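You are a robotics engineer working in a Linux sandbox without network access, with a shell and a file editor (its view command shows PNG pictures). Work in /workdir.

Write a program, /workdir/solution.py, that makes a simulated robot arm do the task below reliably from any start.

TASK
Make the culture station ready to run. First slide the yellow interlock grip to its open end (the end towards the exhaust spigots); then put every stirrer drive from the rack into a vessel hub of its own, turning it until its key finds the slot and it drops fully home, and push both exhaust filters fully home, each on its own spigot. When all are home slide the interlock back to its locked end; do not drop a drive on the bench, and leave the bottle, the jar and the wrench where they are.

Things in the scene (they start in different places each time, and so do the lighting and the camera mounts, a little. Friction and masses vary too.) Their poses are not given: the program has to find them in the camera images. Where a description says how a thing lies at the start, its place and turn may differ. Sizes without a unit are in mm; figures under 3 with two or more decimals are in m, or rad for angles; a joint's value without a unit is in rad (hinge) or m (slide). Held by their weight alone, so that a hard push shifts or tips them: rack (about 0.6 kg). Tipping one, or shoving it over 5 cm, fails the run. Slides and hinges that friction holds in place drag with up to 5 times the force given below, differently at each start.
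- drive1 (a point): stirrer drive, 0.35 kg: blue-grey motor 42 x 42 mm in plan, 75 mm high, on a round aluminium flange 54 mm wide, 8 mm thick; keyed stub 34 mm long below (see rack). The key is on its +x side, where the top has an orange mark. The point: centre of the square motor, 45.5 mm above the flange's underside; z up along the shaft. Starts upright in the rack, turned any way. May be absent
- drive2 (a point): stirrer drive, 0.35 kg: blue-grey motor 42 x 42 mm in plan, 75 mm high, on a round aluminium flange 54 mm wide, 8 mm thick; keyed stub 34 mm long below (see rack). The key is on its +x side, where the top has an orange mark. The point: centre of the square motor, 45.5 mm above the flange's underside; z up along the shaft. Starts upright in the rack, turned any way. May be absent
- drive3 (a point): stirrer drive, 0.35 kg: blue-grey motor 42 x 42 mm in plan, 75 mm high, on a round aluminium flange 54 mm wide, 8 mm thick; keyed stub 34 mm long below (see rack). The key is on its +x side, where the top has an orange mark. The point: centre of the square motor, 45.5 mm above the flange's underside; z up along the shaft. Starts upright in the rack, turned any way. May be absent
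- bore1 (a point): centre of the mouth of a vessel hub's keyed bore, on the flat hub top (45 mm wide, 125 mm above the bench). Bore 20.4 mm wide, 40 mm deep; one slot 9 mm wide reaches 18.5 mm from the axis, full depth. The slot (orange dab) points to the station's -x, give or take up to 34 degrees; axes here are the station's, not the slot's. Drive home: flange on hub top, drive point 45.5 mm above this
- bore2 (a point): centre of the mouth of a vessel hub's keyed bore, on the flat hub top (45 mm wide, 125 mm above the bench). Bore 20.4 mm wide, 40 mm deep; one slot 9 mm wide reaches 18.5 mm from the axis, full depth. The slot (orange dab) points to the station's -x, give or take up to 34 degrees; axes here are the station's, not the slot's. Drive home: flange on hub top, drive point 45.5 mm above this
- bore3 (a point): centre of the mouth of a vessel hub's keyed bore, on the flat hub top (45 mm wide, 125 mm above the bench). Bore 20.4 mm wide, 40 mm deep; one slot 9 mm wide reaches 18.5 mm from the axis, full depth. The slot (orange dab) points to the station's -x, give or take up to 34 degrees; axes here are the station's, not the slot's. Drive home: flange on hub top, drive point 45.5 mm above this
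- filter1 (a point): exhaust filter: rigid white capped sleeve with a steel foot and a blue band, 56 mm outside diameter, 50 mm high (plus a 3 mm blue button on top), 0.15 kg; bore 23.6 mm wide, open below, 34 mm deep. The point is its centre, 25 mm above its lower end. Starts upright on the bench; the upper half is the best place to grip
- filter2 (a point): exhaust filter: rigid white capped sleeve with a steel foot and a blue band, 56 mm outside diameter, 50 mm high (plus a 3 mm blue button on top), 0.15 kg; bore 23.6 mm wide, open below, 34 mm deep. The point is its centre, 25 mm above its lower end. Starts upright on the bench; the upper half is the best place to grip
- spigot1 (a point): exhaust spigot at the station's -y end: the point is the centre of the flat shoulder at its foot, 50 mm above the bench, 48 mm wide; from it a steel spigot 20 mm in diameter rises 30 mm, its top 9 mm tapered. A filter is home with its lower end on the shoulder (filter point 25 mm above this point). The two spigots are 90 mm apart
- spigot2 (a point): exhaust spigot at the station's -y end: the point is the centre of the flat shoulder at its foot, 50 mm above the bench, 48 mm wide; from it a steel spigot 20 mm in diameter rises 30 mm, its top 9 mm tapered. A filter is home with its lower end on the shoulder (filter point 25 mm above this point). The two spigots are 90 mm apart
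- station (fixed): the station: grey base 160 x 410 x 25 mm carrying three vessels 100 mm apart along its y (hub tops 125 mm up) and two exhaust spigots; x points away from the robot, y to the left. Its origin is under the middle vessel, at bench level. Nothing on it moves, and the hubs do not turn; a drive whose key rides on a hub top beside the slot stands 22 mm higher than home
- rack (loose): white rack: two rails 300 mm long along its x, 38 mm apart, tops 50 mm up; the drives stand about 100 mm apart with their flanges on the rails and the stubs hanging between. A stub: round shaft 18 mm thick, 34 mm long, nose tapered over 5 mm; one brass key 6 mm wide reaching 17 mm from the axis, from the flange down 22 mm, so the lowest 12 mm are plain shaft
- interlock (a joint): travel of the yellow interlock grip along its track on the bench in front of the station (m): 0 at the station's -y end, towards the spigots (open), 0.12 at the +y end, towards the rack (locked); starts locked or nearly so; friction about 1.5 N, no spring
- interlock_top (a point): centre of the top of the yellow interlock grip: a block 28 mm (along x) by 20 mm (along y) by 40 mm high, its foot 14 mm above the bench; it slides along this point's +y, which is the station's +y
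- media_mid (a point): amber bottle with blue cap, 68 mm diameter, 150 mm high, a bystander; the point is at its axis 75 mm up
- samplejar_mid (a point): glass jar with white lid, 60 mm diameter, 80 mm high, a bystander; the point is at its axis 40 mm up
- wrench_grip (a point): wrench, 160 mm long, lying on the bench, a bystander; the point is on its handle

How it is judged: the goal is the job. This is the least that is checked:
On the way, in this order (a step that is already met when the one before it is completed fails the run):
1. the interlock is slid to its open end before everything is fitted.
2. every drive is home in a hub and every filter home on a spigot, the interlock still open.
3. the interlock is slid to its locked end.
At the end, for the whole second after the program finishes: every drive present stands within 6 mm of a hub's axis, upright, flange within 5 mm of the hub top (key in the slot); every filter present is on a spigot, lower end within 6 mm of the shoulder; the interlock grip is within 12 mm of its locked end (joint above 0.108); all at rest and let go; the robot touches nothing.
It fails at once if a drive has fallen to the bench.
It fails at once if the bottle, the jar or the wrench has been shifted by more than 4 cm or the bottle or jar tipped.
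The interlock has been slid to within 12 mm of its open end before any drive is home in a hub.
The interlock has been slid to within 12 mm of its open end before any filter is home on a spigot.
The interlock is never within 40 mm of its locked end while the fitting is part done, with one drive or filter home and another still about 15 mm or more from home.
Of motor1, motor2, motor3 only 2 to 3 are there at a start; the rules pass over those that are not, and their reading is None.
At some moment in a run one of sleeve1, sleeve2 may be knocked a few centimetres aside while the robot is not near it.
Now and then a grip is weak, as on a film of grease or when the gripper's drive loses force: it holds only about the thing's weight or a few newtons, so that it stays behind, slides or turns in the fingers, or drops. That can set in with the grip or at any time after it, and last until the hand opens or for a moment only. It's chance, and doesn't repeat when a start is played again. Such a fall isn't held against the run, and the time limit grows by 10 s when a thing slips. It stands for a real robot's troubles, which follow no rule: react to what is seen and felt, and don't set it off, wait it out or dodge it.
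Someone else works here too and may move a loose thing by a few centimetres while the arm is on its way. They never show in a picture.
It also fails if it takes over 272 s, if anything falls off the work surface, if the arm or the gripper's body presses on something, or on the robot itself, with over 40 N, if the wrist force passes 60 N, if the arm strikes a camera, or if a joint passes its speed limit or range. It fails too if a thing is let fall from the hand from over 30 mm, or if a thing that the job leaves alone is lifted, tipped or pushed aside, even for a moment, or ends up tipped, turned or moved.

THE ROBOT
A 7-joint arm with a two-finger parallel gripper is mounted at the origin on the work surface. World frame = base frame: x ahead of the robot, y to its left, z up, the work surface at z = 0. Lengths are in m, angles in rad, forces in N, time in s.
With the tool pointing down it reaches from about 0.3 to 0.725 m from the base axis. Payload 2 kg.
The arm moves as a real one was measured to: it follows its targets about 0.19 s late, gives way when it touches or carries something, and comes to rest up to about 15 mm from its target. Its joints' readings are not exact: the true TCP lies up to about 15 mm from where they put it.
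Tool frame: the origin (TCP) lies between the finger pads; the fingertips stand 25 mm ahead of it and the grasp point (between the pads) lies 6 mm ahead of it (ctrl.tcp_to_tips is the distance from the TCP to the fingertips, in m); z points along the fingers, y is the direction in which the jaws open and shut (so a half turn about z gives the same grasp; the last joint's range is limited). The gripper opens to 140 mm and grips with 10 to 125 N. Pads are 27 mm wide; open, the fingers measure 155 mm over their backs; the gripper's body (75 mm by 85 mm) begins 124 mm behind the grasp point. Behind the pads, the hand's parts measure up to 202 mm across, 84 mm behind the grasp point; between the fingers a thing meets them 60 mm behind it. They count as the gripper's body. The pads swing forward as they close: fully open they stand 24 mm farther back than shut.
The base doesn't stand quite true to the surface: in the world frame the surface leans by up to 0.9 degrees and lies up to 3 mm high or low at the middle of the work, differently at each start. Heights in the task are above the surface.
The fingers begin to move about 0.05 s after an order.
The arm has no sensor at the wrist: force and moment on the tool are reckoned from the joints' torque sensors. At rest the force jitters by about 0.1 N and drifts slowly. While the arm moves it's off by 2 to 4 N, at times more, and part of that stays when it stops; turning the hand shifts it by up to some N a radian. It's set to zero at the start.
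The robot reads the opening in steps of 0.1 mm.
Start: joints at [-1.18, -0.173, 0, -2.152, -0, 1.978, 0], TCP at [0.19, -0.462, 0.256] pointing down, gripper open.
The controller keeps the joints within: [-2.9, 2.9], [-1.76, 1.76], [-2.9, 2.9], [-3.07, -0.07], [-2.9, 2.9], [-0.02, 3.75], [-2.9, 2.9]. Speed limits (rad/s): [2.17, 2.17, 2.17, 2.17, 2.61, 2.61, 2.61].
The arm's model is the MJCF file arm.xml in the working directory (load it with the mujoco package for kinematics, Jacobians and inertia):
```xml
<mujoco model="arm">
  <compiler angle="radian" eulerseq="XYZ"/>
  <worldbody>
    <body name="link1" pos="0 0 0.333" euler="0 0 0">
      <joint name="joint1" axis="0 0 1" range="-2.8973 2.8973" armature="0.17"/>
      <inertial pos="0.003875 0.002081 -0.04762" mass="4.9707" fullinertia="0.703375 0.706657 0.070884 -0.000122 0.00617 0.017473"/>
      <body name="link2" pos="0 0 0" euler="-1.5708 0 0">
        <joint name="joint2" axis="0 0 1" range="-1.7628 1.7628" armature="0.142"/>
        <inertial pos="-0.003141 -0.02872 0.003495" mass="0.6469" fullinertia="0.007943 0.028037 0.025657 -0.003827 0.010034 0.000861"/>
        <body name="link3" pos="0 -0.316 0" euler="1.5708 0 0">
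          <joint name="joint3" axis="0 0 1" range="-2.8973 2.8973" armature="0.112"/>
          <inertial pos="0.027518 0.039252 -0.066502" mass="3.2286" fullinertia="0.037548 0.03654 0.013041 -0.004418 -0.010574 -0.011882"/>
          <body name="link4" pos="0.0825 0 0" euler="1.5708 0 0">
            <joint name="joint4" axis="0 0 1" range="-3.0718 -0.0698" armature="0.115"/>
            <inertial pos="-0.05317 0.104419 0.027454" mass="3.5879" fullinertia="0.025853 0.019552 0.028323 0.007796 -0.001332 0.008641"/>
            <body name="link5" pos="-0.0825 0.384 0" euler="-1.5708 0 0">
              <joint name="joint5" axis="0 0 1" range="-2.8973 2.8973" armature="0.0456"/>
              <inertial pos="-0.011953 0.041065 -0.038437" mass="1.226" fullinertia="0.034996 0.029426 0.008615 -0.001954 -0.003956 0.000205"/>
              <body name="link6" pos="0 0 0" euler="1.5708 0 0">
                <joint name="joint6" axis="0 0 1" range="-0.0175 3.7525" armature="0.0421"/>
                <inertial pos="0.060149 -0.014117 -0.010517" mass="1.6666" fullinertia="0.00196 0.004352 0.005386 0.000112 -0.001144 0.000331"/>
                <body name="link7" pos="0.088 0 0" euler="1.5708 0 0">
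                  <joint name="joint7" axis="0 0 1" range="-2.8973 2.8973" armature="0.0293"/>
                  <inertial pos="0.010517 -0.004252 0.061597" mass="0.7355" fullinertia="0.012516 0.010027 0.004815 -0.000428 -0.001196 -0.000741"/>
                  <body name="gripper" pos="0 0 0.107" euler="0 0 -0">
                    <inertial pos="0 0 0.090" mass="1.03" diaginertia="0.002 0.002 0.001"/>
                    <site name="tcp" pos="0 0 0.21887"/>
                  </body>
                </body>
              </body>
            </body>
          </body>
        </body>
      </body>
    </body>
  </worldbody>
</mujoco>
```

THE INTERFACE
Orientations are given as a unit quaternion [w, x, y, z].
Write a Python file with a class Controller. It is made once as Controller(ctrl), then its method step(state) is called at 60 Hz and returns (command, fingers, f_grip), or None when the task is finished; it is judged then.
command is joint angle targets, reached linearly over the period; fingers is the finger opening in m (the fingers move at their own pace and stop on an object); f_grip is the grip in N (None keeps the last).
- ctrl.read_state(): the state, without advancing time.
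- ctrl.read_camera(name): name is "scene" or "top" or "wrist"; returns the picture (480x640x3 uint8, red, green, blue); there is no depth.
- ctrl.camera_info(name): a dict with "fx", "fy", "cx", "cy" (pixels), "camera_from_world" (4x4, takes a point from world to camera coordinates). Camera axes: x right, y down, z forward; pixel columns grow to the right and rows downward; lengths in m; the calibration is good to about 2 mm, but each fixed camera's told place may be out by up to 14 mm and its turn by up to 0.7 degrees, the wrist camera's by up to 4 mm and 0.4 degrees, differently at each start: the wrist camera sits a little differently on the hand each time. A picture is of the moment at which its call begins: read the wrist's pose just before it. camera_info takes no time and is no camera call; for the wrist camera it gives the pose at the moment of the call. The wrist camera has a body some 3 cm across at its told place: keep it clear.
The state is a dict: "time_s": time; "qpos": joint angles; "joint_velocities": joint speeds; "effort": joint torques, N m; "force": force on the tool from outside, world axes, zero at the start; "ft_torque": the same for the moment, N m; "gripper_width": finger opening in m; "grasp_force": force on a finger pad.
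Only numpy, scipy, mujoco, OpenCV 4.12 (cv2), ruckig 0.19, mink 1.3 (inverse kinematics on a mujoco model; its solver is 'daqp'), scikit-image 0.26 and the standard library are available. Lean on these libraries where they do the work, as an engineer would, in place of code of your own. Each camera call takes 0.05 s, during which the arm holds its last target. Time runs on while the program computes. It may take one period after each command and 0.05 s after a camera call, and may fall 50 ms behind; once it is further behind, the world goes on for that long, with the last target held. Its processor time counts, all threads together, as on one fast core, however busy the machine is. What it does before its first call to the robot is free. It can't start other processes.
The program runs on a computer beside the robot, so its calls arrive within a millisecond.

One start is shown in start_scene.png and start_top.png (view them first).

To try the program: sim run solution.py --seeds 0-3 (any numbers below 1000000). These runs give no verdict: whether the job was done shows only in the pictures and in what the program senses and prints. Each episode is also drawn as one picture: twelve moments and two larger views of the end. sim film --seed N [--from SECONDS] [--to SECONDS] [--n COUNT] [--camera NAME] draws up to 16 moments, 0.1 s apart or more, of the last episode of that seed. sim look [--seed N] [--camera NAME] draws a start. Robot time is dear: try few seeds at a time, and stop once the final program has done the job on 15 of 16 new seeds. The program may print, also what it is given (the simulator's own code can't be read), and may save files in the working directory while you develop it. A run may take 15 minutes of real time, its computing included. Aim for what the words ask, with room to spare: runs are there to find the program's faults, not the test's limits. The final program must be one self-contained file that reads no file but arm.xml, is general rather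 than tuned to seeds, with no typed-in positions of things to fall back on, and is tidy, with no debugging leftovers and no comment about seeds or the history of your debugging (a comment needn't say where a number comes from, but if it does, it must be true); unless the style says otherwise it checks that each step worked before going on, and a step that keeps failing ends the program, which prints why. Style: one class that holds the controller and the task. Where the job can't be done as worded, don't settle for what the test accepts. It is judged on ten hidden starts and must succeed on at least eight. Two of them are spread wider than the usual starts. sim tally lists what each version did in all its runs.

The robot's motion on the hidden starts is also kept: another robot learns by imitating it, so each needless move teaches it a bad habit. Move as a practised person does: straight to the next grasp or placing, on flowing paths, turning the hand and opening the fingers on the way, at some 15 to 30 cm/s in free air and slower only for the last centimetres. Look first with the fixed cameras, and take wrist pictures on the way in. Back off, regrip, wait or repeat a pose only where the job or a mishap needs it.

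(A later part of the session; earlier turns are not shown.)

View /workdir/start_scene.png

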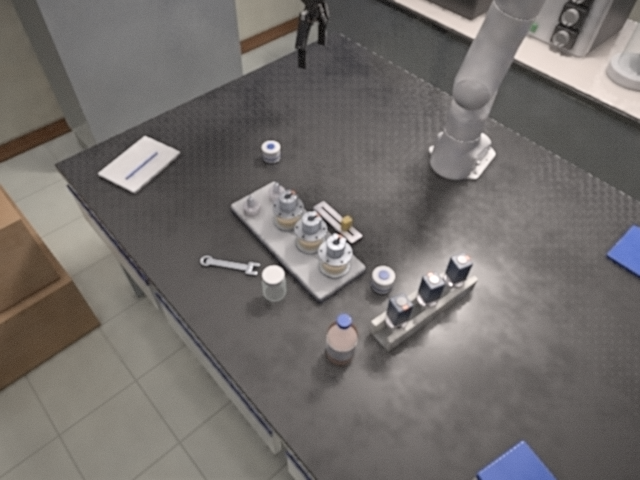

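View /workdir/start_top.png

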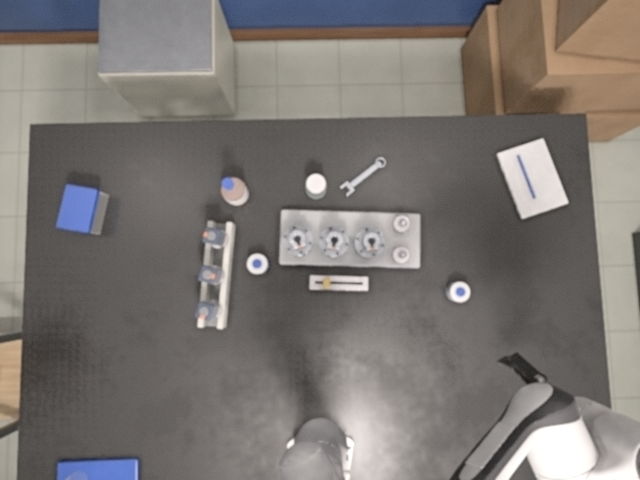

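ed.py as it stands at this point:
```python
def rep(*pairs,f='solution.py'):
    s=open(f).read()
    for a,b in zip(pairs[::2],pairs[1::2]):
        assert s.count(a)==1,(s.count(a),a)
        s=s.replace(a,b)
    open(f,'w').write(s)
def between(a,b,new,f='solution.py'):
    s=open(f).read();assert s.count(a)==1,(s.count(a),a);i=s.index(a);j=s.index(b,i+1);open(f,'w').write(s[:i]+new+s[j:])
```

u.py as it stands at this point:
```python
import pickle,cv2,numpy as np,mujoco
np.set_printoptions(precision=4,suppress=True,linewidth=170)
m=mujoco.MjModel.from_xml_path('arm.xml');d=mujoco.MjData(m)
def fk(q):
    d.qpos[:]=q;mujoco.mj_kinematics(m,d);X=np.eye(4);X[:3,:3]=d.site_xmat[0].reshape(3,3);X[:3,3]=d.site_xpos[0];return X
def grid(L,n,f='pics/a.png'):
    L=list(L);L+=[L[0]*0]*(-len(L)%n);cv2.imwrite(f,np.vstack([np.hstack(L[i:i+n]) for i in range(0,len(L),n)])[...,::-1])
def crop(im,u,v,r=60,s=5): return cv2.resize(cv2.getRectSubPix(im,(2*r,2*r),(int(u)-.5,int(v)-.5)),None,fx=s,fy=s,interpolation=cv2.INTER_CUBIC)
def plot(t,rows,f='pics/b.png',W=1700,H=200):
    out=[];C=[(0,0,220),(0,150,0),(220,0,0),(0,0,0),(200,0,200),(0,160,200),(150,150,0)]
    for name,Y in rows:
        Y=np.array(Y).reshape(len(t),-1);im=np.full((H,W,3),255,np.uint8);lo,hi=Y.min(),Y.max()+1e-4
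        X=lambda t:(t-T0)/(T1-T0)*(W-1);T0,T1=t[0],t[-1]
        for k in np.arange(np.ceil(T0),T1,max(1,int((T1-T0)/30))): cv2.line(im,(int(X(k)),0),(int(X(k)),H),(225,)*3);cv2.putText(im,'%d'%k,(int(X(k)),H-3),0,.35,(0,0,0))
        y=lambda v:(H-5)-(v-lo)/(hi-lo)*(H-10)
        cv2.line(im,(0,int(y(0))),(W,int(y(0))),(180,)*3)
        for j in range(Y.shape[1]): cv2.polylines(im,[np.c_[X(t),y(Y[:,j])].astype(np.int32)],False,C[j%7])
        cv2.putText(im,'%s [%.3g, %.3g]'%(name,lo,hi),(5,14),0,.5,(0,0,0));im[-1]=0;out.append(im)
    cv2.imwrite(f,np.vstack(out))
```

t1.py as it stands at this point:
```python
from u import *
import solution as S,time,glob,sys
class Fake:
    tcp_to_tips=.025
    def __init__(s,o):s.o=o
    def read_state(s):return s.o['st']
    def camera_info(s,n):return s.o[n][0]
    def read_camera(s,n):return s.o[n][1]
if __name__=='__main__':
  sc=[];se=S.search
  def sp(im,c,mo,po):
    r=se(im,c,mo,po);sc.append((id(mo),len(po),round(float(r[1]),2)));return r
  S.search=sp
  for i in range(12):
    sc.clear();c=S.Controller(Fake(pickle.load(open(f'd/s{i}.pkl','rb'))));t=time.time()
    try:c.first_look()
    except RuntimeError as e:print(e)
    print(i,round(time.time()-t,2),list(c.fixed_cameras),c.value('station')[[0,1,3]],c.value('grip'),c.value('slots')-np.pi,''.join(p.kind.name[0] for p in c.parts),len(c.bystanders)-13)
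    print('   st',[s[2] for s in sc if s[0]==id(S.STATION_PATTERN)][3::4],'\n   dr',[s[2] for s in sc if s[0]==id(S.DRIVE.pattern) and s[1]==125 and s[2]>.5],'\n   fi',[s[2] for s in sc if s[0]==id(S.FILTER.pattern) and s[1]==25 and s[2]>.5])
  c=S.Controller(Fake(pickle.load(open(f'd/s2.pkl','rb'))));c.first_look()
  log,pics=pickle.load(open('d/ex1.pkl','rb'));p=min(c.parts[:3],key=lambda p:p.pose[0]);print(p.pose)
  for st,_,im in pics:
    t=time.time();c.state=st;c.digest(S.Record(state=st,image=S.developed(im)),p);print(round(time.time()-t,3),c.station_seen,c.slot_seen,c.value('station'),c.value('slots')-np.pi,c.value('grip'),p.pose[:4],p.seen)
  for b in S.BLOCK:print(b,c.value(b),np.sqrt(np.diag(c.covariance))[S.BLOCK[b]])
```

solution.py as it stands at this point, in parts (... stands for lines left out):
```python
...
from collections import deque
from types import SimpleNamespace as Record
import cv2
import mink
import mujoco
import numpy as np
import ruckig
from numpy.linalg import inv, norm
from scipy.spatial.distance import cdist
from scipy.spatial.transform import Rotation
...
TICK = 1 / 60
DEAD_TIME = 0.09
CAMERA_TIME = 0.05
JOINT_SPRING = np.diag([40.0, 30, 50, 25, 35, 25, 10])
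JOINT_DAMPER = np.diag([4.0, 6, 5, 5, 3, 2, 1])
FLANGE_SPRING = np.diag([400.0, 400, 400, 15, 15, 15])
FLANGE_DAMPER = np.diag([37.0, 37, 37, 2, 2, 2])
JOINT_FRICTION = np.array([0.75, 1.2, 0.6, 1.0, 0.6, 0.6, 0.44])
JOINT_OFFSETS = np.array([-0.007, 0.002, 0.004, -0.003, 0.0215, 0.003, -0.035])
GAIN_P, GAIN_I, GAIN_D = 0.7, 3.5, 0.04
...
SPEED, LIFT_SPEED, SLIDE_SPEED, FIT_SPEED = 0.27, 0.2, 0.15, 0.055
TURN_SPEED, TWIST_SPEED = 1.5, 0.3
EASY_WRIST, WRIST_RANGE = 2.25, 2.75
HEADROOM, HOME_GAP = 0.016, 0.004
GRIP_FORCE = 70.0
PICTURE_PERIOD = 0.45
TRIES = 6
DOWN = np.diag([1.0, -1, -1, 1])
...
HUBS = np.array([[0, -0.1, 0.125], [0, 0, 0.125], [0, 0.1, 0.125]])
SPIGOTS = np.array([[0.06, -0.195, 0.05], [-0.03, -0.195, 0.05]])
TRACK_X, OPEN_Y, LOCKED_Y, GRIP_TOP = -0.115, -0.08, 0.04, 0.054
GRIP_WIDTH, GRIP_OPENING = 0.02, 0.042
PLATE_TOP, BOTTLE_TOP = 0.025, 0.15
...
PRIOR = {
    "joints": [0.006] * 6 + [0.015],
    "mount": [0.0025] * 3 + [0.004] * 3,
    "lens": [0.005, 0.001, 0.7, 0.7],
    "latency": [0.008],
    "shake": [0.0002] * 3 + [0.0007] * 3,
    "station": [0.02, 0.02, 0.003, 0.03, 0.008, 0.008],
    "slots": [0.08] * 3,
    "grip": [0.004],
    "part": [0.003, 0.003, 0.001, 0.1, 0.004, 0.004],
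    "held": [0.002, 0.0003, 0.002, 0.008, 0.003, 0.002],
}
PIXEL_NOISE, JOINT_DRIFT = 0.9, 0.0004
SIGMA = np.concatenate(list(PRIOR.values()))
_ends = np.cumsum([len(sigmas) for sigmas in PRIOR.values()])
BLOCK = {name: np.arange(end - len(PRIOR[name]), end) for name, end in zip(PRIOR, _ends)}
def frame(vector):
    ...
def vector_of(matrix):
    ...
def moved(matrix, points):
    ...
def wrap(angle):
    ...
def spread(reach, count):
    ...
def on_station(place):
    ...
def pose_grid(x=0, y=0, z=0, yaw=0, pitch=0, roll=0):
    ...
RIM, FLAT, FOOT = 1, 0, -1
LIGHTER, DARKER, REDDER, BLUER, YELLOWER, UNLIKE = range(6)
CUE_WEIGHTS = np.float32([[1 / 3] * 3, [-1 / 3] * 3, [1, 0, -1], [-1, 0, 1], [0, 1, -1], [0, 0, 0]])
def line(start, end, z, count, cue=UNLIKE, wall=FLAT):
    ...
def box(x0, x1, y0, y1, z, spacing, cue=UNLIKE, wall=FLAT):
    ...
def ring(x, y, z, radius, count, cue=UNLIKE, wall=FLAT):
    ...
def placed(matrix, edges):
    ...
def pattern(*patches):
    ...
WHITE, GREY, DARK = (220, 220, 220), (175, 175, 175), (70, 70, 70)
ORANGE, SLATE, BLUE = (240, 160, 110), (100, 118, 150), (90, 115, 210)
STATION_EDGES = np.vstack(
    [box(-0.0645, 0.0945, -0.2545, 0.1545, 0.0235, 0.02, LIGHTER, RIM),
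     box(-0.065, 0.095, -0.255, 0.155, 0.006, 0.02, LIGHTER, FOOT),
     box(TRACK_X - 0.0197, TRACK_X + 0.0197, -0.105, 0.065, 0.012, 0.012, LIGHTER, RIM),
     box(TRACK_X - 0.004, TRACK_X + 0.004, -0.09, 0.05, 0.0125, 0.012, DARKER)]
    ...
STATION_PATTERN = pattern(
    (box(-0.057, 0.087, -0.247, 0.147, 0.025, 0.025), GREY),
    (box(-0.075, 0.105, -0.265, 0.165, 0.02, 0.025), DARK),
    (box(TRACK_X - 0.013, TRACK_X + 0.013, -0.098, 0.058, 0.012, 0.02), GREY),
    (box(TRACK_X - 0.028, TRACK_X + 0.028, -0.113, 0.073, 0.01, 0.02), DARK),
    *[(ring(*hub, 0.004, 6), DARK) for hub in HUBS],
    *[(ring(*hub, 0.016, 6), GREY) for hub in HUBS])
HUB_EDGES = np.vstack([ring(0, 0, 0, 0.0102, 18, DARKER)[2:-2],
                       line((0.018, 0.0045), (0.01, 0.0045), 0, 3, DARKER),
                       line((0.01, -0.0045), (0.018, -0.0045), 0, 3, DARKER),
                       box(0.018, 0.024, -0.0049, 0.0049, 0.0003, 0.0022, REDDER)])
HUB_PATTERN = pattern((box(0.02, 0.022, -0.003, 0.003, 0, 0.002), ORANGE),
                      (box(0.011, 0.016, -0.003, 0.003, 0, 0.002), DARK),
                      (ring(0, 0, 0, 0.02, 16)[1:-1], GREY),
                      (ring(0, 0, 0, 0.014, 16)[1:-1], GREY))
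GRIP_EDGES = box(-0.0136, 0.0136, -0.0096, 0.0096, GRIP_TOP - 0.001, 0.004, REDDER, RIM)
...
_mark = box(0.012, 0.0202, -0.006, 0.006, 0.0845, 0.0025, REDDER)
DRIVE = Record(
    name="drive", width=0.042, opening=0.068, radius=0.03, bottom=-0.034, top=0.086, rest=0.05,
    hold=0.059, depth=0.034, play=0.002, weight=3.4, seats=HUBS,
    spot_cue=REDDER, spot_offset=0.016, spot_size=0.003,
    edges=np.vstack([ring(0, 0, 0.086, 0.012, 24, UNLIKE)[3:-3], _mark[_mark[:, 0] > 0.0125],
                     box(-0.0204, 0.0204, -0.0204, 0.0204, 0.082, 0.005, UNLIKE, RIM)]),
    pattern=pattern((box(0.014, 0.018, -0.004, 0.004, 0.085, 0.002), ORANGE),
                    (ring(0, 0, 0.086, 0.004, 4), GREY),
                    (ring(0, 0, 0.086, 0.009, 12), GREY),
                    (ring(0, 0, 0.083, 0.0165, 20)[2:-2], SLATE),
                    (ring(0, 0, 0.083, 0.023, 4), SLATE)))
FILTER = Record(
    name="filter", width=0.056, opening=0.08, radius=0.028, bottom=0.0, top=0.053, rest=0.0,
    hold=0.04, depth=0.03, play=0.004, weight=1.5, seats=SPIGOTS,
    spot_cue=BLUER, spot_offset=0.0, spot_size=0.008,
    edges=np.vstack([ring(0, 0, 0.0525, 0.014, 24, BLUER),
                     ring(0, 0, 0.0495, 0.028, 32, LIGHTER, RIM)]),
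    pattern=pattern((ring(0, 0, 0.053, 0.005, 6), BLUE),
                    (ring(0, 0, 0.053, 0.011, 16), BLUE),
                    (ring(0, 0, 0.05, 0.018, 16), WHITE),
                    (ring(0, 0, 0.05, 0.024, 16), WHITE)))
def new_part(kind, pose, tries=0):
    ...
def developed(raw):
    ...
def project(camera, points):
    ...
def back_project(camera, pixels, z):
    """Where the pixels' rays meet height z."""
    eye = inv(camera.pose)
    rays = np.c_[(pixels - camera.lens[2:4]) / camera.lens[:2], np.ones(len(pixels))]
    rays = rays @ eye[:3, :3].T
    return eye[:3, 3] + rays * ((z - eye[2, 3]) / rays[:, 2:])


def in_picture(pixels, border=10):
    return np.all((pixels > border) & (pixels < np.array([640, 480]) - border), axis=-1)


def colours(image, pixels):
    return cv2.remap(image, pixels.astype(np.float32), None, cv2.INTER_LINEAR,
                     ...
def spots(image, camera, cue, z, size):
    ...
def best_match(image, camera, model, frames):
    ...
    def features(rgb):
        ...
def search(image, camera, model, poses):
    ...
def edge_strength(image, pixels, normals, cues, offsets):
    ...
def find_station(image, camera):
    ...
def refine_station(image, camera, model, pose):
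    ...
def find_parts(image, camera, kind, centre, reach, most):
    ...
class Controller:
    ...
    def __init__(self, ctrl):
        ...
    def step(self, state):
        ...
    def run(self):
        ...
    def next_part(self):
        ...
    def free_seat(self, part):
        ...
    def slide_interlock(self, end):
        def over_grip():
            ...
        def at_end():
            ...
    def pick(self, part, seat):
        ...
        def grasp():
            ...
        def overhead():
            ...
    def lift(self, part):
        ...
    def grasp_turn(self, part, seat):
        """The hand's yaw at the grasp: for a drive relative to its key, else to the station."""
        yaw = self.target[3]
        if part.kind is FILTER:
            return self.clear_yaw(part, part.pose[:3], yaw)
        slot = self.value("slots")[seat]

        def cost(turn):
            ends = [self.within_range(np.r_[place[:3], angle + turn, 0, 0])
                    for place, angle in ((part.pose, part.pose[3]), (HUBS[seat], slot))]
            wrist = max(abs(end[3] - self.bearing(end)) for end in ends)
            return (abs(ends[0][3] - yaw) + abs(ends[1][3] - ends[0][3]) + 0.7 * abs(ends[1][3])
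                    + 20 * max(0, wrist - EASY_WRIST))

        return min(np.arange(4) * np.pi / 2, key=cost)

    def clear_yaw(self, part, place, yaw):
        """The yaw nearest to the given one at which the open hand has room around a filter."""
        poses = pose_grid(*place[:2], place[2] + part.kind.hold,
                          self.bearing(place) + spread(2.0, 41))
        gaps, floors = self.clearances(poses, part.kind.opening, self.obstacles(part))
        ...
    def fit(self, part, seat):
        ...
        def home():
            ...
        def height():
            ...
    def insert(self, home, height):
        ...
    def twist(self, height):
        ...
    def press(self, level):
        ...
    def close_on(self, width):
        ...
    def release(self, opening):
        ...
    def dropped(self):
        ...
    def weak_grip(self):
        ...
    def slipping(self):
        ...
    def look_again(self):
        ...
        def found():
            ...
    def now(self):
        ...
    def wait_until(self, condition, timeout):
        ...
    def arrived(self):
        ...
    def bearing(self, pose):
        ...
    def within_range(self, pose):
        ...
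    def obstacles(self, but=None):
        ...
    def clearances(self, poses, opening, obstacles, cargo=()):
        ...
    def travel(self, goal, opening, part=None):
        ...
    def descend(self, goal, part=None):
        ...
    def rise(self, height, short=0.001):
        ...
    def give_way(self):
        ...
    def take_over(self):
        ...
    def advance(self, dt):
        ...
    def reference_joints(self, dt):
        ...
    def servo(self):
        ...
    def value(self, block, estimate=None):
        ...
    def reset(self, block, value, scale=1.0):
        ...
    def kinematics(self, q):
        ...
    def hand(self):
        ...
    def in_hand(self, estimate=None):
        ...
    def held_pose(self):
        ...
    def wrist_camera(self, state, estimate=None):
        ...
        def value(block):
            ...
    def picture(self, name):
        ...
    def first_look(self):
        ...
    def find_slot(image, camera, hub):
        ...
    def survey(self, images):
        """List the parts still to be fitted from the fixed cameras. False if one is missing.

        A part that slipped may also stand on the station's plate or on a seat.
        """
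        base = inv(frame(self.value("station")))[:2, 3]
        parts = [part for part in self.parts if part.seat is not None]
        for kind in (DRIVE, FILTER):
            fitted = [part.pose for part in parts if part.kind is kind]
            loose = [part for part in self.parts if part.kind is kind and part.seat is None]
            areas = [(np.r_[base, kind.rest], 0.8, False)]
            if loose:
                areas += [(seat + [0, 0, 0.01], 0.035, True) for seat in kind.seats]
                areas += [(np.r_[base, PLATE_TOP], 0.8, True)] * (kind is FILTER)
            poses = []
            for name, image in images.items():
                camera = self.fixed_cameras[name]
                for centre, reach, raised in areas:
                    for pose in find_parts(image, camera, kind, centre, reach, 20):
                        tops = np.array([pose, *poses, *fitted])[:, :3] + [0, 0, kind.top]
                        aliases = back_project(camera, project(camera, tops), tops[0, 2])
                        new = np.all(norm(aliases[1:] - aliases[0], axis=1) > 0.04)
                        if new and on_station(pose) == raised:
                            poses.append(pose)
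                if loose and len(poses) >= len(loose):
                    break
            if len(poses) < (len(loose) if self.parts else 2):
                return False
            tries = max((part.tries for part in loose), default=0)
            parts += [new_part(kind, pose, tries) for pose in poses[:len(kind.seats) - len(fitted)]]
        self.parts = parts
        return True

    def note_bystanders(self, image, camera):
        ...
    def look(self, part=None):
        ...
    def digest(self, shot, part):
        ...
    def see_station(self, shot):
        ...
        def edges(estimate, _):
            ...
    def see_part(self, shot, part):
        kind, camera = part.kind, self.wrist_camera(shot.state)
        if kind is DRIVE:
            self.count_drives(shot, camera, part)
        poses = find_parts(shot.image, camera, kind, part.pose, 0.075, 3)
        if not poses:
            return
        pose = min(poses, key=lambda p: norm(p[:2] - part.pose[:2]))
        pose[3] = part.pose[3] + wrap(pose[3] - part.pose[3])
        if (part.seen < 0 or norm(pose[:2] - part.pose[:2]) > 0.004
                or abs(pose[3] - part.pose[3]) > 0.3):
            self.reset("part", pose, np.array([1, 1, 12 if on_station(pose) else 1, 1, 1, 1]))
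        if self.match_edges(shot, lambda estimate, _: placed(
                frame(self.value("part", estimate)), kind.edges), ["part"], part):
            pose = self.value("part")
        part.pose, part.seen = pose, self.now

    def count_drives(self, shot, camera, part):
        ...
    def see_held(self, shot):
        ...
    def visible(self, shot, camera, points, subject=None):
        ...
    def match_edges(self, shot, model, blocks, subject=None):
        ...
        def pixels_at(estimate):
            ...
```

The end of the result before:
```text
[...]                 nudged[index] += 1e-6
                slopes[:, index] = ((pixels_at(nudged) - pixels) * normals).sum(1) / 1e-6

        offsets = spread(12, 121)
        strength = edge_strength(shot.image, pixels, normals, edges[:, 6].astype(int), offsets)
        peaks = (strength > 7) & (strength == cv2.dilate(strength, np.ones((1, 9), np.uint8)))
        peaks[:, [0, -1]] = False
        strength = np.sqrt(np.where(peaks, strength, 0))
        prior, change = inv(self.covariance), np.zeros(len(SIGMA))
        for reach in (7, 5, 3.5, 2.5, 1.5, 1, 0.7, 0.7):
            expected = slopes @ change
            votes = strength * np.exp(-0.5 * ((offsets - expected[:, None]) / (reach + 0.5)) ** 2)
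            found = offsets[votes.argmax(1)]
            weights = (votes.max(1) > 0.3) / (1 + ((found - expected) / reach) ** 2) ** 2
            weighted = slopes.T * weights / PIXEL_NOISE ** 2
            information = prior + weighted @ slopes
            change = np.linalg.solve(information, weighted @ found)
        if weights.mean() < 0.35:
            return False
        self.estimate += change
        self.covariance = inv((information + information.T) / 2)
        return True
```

```bash
cd /workdir; python - <<'E'
from ed import *
between('            return (abs(ends[0][3] - yaw)','''
        return min(np.arange(4)''','''            at_rack, at_hub = ends[0][3], ends[1][3]
            return (abs(at_rack - yaw) + 3 * abs(at_hub - at_rack) + abs(at_hub)
                    + 0.5 * wrist + 20 * max(0, wrist - EASY_WRIST))
''')
rep('''        poses = find_parts(shot.image, camera, kind, part.pose, 0.075, 3)
''','''        poses = [pose for pose in find_parts(shot.image, camera, kind, part.pose, 0.08, 3)
                 if norm(pose[:2] - part.pose[:2]) < 0.065]
''')
E
sim run solution.py --seeds 1000-1007 | sed 's/peaks (forces[^)]*)//' | tee f1.txt
```

```text
seed 1000: ran (35.15 s, 0.05 s of it while the program computed)
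  : {'wrist_N': 10.46, 'joint_speed': 0.75}; upsets: ['sleeve1 was moved 30 mm at 0.5 s']
  printed:
    Done: 4 parts are home and the interlock is locked.
seed 1001: ran (44.2 s)
  : {'wrist_N': 11.21, 'joint_speed': 0.54}; upsets: ['sleeve1 was moved 31 mm at 1.0 s']
  printed:
    Done: 5 parts are home and the interlock is locked.
seed 1002: ran (36.98 s, 0.07 s of it while the program computed)
  : {'wrist_N': 10.21, 'joint_speed': 0.53}
  printed:
    The filter slips; gripping it again.
    Done: 4 parts are home and the interlock is locked.
seed 1003: ran (40.71 s, 0.06 s of it while the program computed)
  : {'wrist_N': 10.42, 'joint_speed': 0.74}; upsets: ['sleeve1 was moved 34 mm at 1.8 s', 'sleeve1 knocked at 10.2 s']
  printed:
    The filter is not where it was; looking for it.
    Done: 4 parts are home and the interlock is locked.
seed 1004: ran (43.88 s, 0.06 s of it while the program computed)
  : {'wrist_N': 11.27, 'joint_speed': 0.6}; upsets: ['sleeve1 was moved 32 mm at 2.5 s', 'sleeve2 knocked at 11.0 s']
  printed:
    Done: 5 parts are home and the interlock is locked.
seed 1005: ran (35.22 s)
  : {'wrist_N': 11.68, 'joint_speed': 0.77}
  printed:
    Done: 4 parts are home and the interlock is locked.
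seed 1006: ran (43.04 s, 0.06 s of it while the program computed)
  : {'wrist_N': 11.27, 'joint_speed': 0.79}; upsets: ['sleeve1 was moved 27 mm at 0.9 s', 'sleeve1 knocked at 33.1 s']
  printed:
    Done: 5 parts are home and the interlock is locked.
seed 1007: ran (42.25 s, 0.05 s of it while the program computed)
  : {'wrist_N': 12.07, 'joint_speed': 0.64}; upsets: ['sleeve1 was moved 19 mm at 2.4 s', 'sleeve1 knocked at 23.9 s']
  printed:
    Done: 5 parts are home and the interlock is locked.
seed 1000 drawn, picture: /workdir/pics/film_64_1000.png
seed 1001 drawn, picture: /workdir/pics/film_64_1001.png
seed 1002 drawn, picture: /workdir/pics/film_64_1002.png
seed 1003 drawn, picture: /workdir/pics/film_64_1003.png
seed 1004 drawn, picture: /workdir/pics/film_64_1004.png
seed 1005 drawn, picture: /workdir/pics/film_64_1005.png
seed 1006 drawn, picture: /workdir/pics/film_64_1006.png
seed 1007 drawn, picture: /workdir/pics/film_64_1007.png
8 run
```

```bash
cd /workdir; cat > ends.py <<'E'
from u import *
import sys
o=[]
for f in sys.argv[1:]:
    im=cv2.imread(f)[...,::-1];a=np.hstack([cv2.resize(im[675:1125,0:600],(420,315)),cv2.resize(im[775:985,730:1080],None,fx=1.5,fy=1.5,interpolation=cv2.INTER_CUBIC)]).copy();cv2.putText(a,f[-8:-4],(5,35),0,.8,(255,255,0),2);o.append(a)
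grid(o,2)
E
python ends.py pics/film_64_*.png; sim tally | tail -4
```

View /workdir/pics/a.png

View /workdir/pics/film_64_1003.png

```text
version 11, dev.py: 4 runs, on seeds 0,3-4,13; peak wrist force 24 N, highest fall 30 mm, largest shift of a thing to be left alone 3 mm
version 12, dev.py: 2 runs, on seeds 0,3; peak wrist force 18 N, highest fall 36 mm, largest shift of a thing to be left alone 0 mm
version 13, dev.py: 4 runs, on seeds 14-17; peak wrist force 12 N, highest fall 0 mm, largest shift of a thing to be left alone 0 mm
version 14, solution.py as it stands: 8 runs, on seeds 1000-1007; peak wrist force 12 N, highest fall 0 mm, largest shift of a thing to be left alone 0 mm
```

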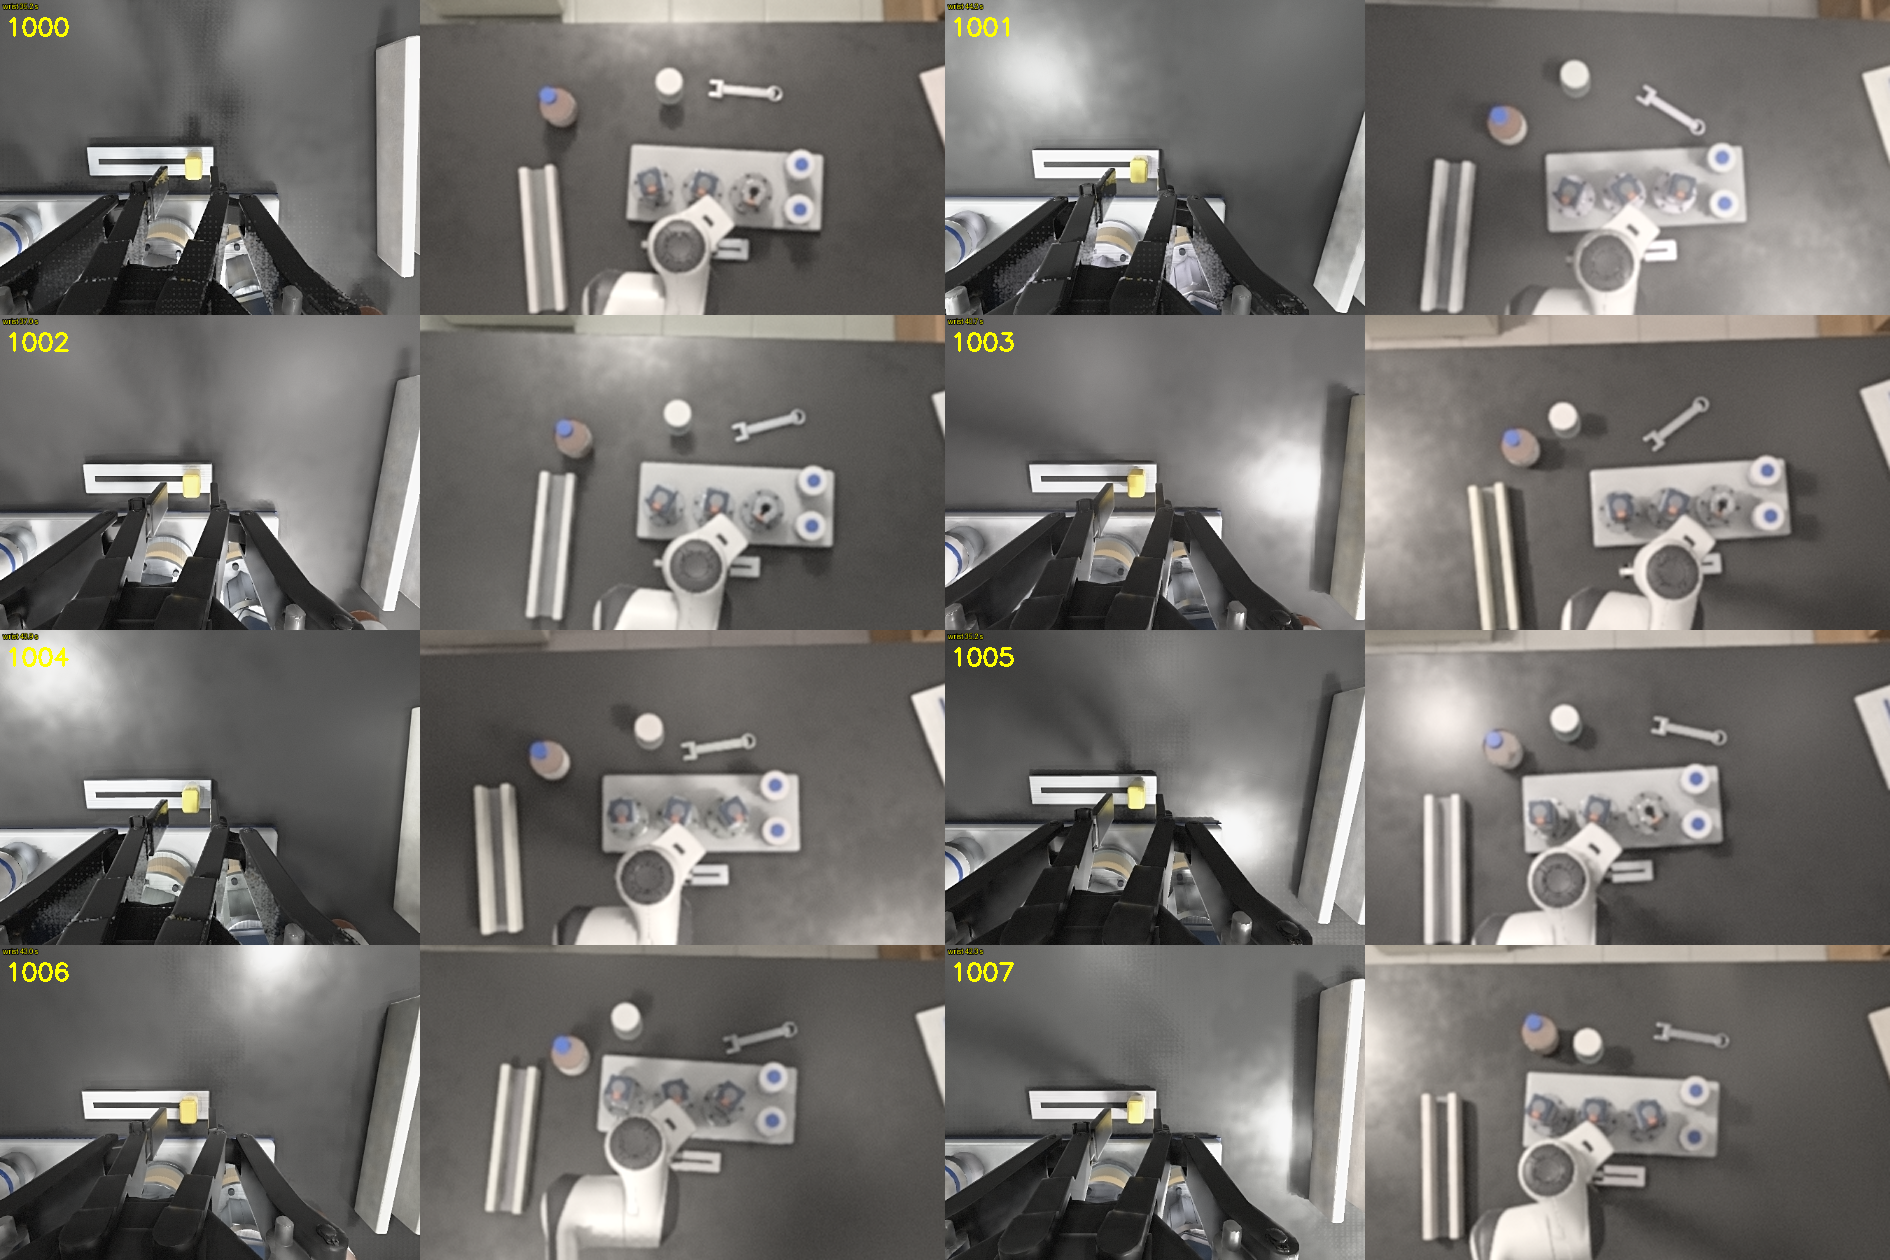

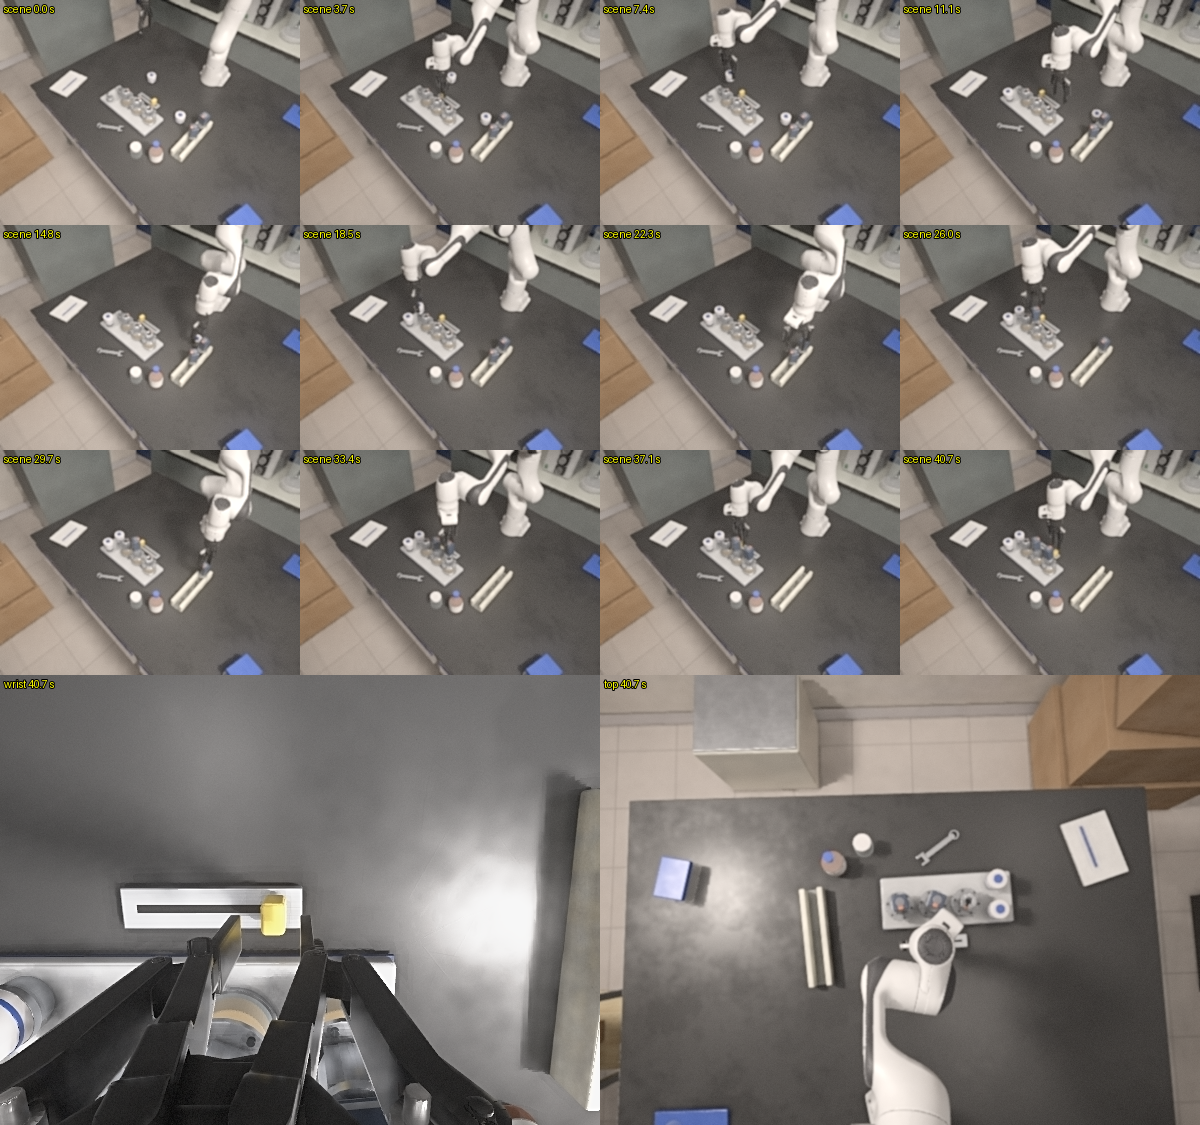

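```bash
cd /workdir; export OMP_NUM_THREADS=1 OPENBLAS_NUM_THREADS=1; python - <<'E'
from ed import *
rep('''        poses = [pose for pose in find_parts(shot.image, camera, kind, part.pose, 0.08, 3)
                 if norm(pose[:2] - part.pose[:2]) < 0.065]
''','''        alike = [other for other in self.parts if other.kind is kind]
        tops = np.array([other.pose[:3] for other in alike]) + [0, 0, kind.top]
        expected = back_project(camera, project(camera, tops), part.pose[2] + kind.top)[:, :2]
        poses = [pose for pose in find_parts(shot.image, camera, kind, part.pose, 0.12, 5)
                 if alike[norm(expected - pose[:2], axis=1).argmin()] is part]
''','''            at_rack, at_hub = ends[0][3], ends[1][3]
''','''            gaps, floors = self.clearances(ends, DRIVE.opening, np.array(self.bystanders))
            crowding = np.max(-gaps[0], initial=0, where=floors > part.pose[2] + DRIVE.hold)
            at_rack, at_hub = ends[0][3], ends[1][3]
''','20 * max(0, wrist - EASY_WRIST))','20 * max(0, wrist - EASY_WRIST) + 300 * crowding)',
'''        tops = np.array([other.pose[:3] for other in alike]) + [0, 0, kind.top]
        expected = back_project(camera, project(camera, tops), part.pose[2] + kind.top)[:, :2]
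''','''        expected = seen_level(camera, kind, [other.pose for other in alike], part.pose[2])
''','''                        tops = np.array([pose, *poses, *fitted])[:, :3] + [0, 0, kind.top]
                        aliases = back_project(camera, project(camera, tops), tops[0, 2])
                        new = np.all(norm(aliases[1:] - aliases[0], axis=1) > 0.04)
''','''                        known = seen_level(camera, kind, poses + fitted, pose[2])
                        new = np.all(norm(known - pose[:2], axis=1) > 0.04)
''','''def in_picture(''','''def seen_level(camera, kind, poses, z):
    """Where in plan parts at these poses seem to be if they are taken to stand at height z."""
    eye = inv(camera.pose)[:3, 3] - [0, 0, kind.top]
    rays = np.reshape(poses, (-1, 6))[:, :3] - eye
    return eye[:2] + rays[:, :2] * (z - eye[2]) / rays[:, 2:]


def in_picture(''')
E
python t1.py | grep -E "^[0-9]+ " | awk '{print $1,$(NF-1),$NF}' | xargs; python rs.py 14 15 16 17 | grep -E "ok"; awk 'length>100' solution.py
sim run solution.py --seeds 2000-2007 | sed 's/peaks (forces[^)]*)//' | tee f2.txt
```

```text
0 ddff 3 1 ddff 4 2 dddff 4 3 ddff 5 4 dddff 4 5 ddff 3 6 dddff 5 7 ddff 4 8 dddff 4 9 dddff 3 10 dddff 4 11 dddff 3
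('held', 'drive', 'ok', 0) 66 1.0
('held', 'filter', 'ok', 0) 40 1.0
('part', 'drive', 'ok', 0) 34 0.97
('part', 'filter', 'ok', 0) 23 0.87
('slots', '', 'ok', 0) 215 0.98
seed 2000: ran (43.6 s, 0.08 s of it while the program computed)
  : {'wrist_N': 12.16, 'joint_speed': 0.75}; upsets: ['sleeve1 was moved 18 mm at 0.7 s']
  printed:
    Done: 5 parts are home and the interlock is locked.
seed 2001: ran (45.39 s, 0.06 s of it while the program computed)
  : {'wrist_N': 28.11, 'joint_speed': 0.77}
  printed:
    The drive slips; gripping it again.
    Done: 5 parts are home and the interlock is locked.
seed 2002: ran (42.14 s, 0.07 s of it while the program computed)
  : {'wrist_N': 11.96, 'joint_speed': 0.76}
  printed:
    Done: 5 parts are home and the interlock is locked.
seed 2003: ran (4.07 s, 0.05 s of it while the program computed)
  : {'wrist_N': 46.36, 'joint_speed': 0.34}
  printed:
    The interlock is not at its end; gripping it again.
    Stopped: the arm is blocked on its way.
seed 2004: ran (36.47 s)
  : {'wrist_N': 10.86, 'joint_speed': 0.77}; upsets: ['sleeve1 was moved 35 mm at 1.9 s']
  printed:
    Done: 4 parts are home and the interlock is locked.
seed 2005: ran (35.83 s, 0.06 s of it while the program computed)
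  : {'wrist_N': 12.39, 'joint_speed': 0.46}; upsets: ['sleeve1 was moved 27 mm at 1.0 s', 'sleeve1 knocked at 25.7 s']
  printed:
    Done: 4 parts are home and the interlock is locked.
seed 2006: ran (42.67 s)
  : {'wrist_N': 11.6, 'joint_speed': 0.75}; upsets: ['sleeve1 was moved 24 mm at 2.2 s']
  printed:
    Done: 5 parts are home and the interlock is locked.
seed 2007: ran (35.69 s, 0.06 s of it while the program computed)
  : {'wrist_N': 12.26, 'joint_speed': 0.78}; upsets: ['sleeve1 was moved 34 mm at 2.3 s']
  printed:
    Done: 4 parts are home and the interlock is locked.
seed 2000 drawn, picture: /workdir/pics/film_72_2000.png
seed 2001 drawn, picture: /workdir/pics/film_72_2001.png
seed 2002 drawn, picture: /workdir/pics/film_72_2002.png
seed 2003 drawn, picture: /workdir/pics/film_72_2003.png
seed 2004 drawn, picture: /workdir/pics/film_72_2004.png
seed 2005 drawn, picture: /workdir/pics/film_72_2005.png
seed 2006 drawn, picture: /workdir/pics/film_72_2006.png
seed 2007 drawn, picture: /workdir/pics/film_72_2007.png
8 run
```

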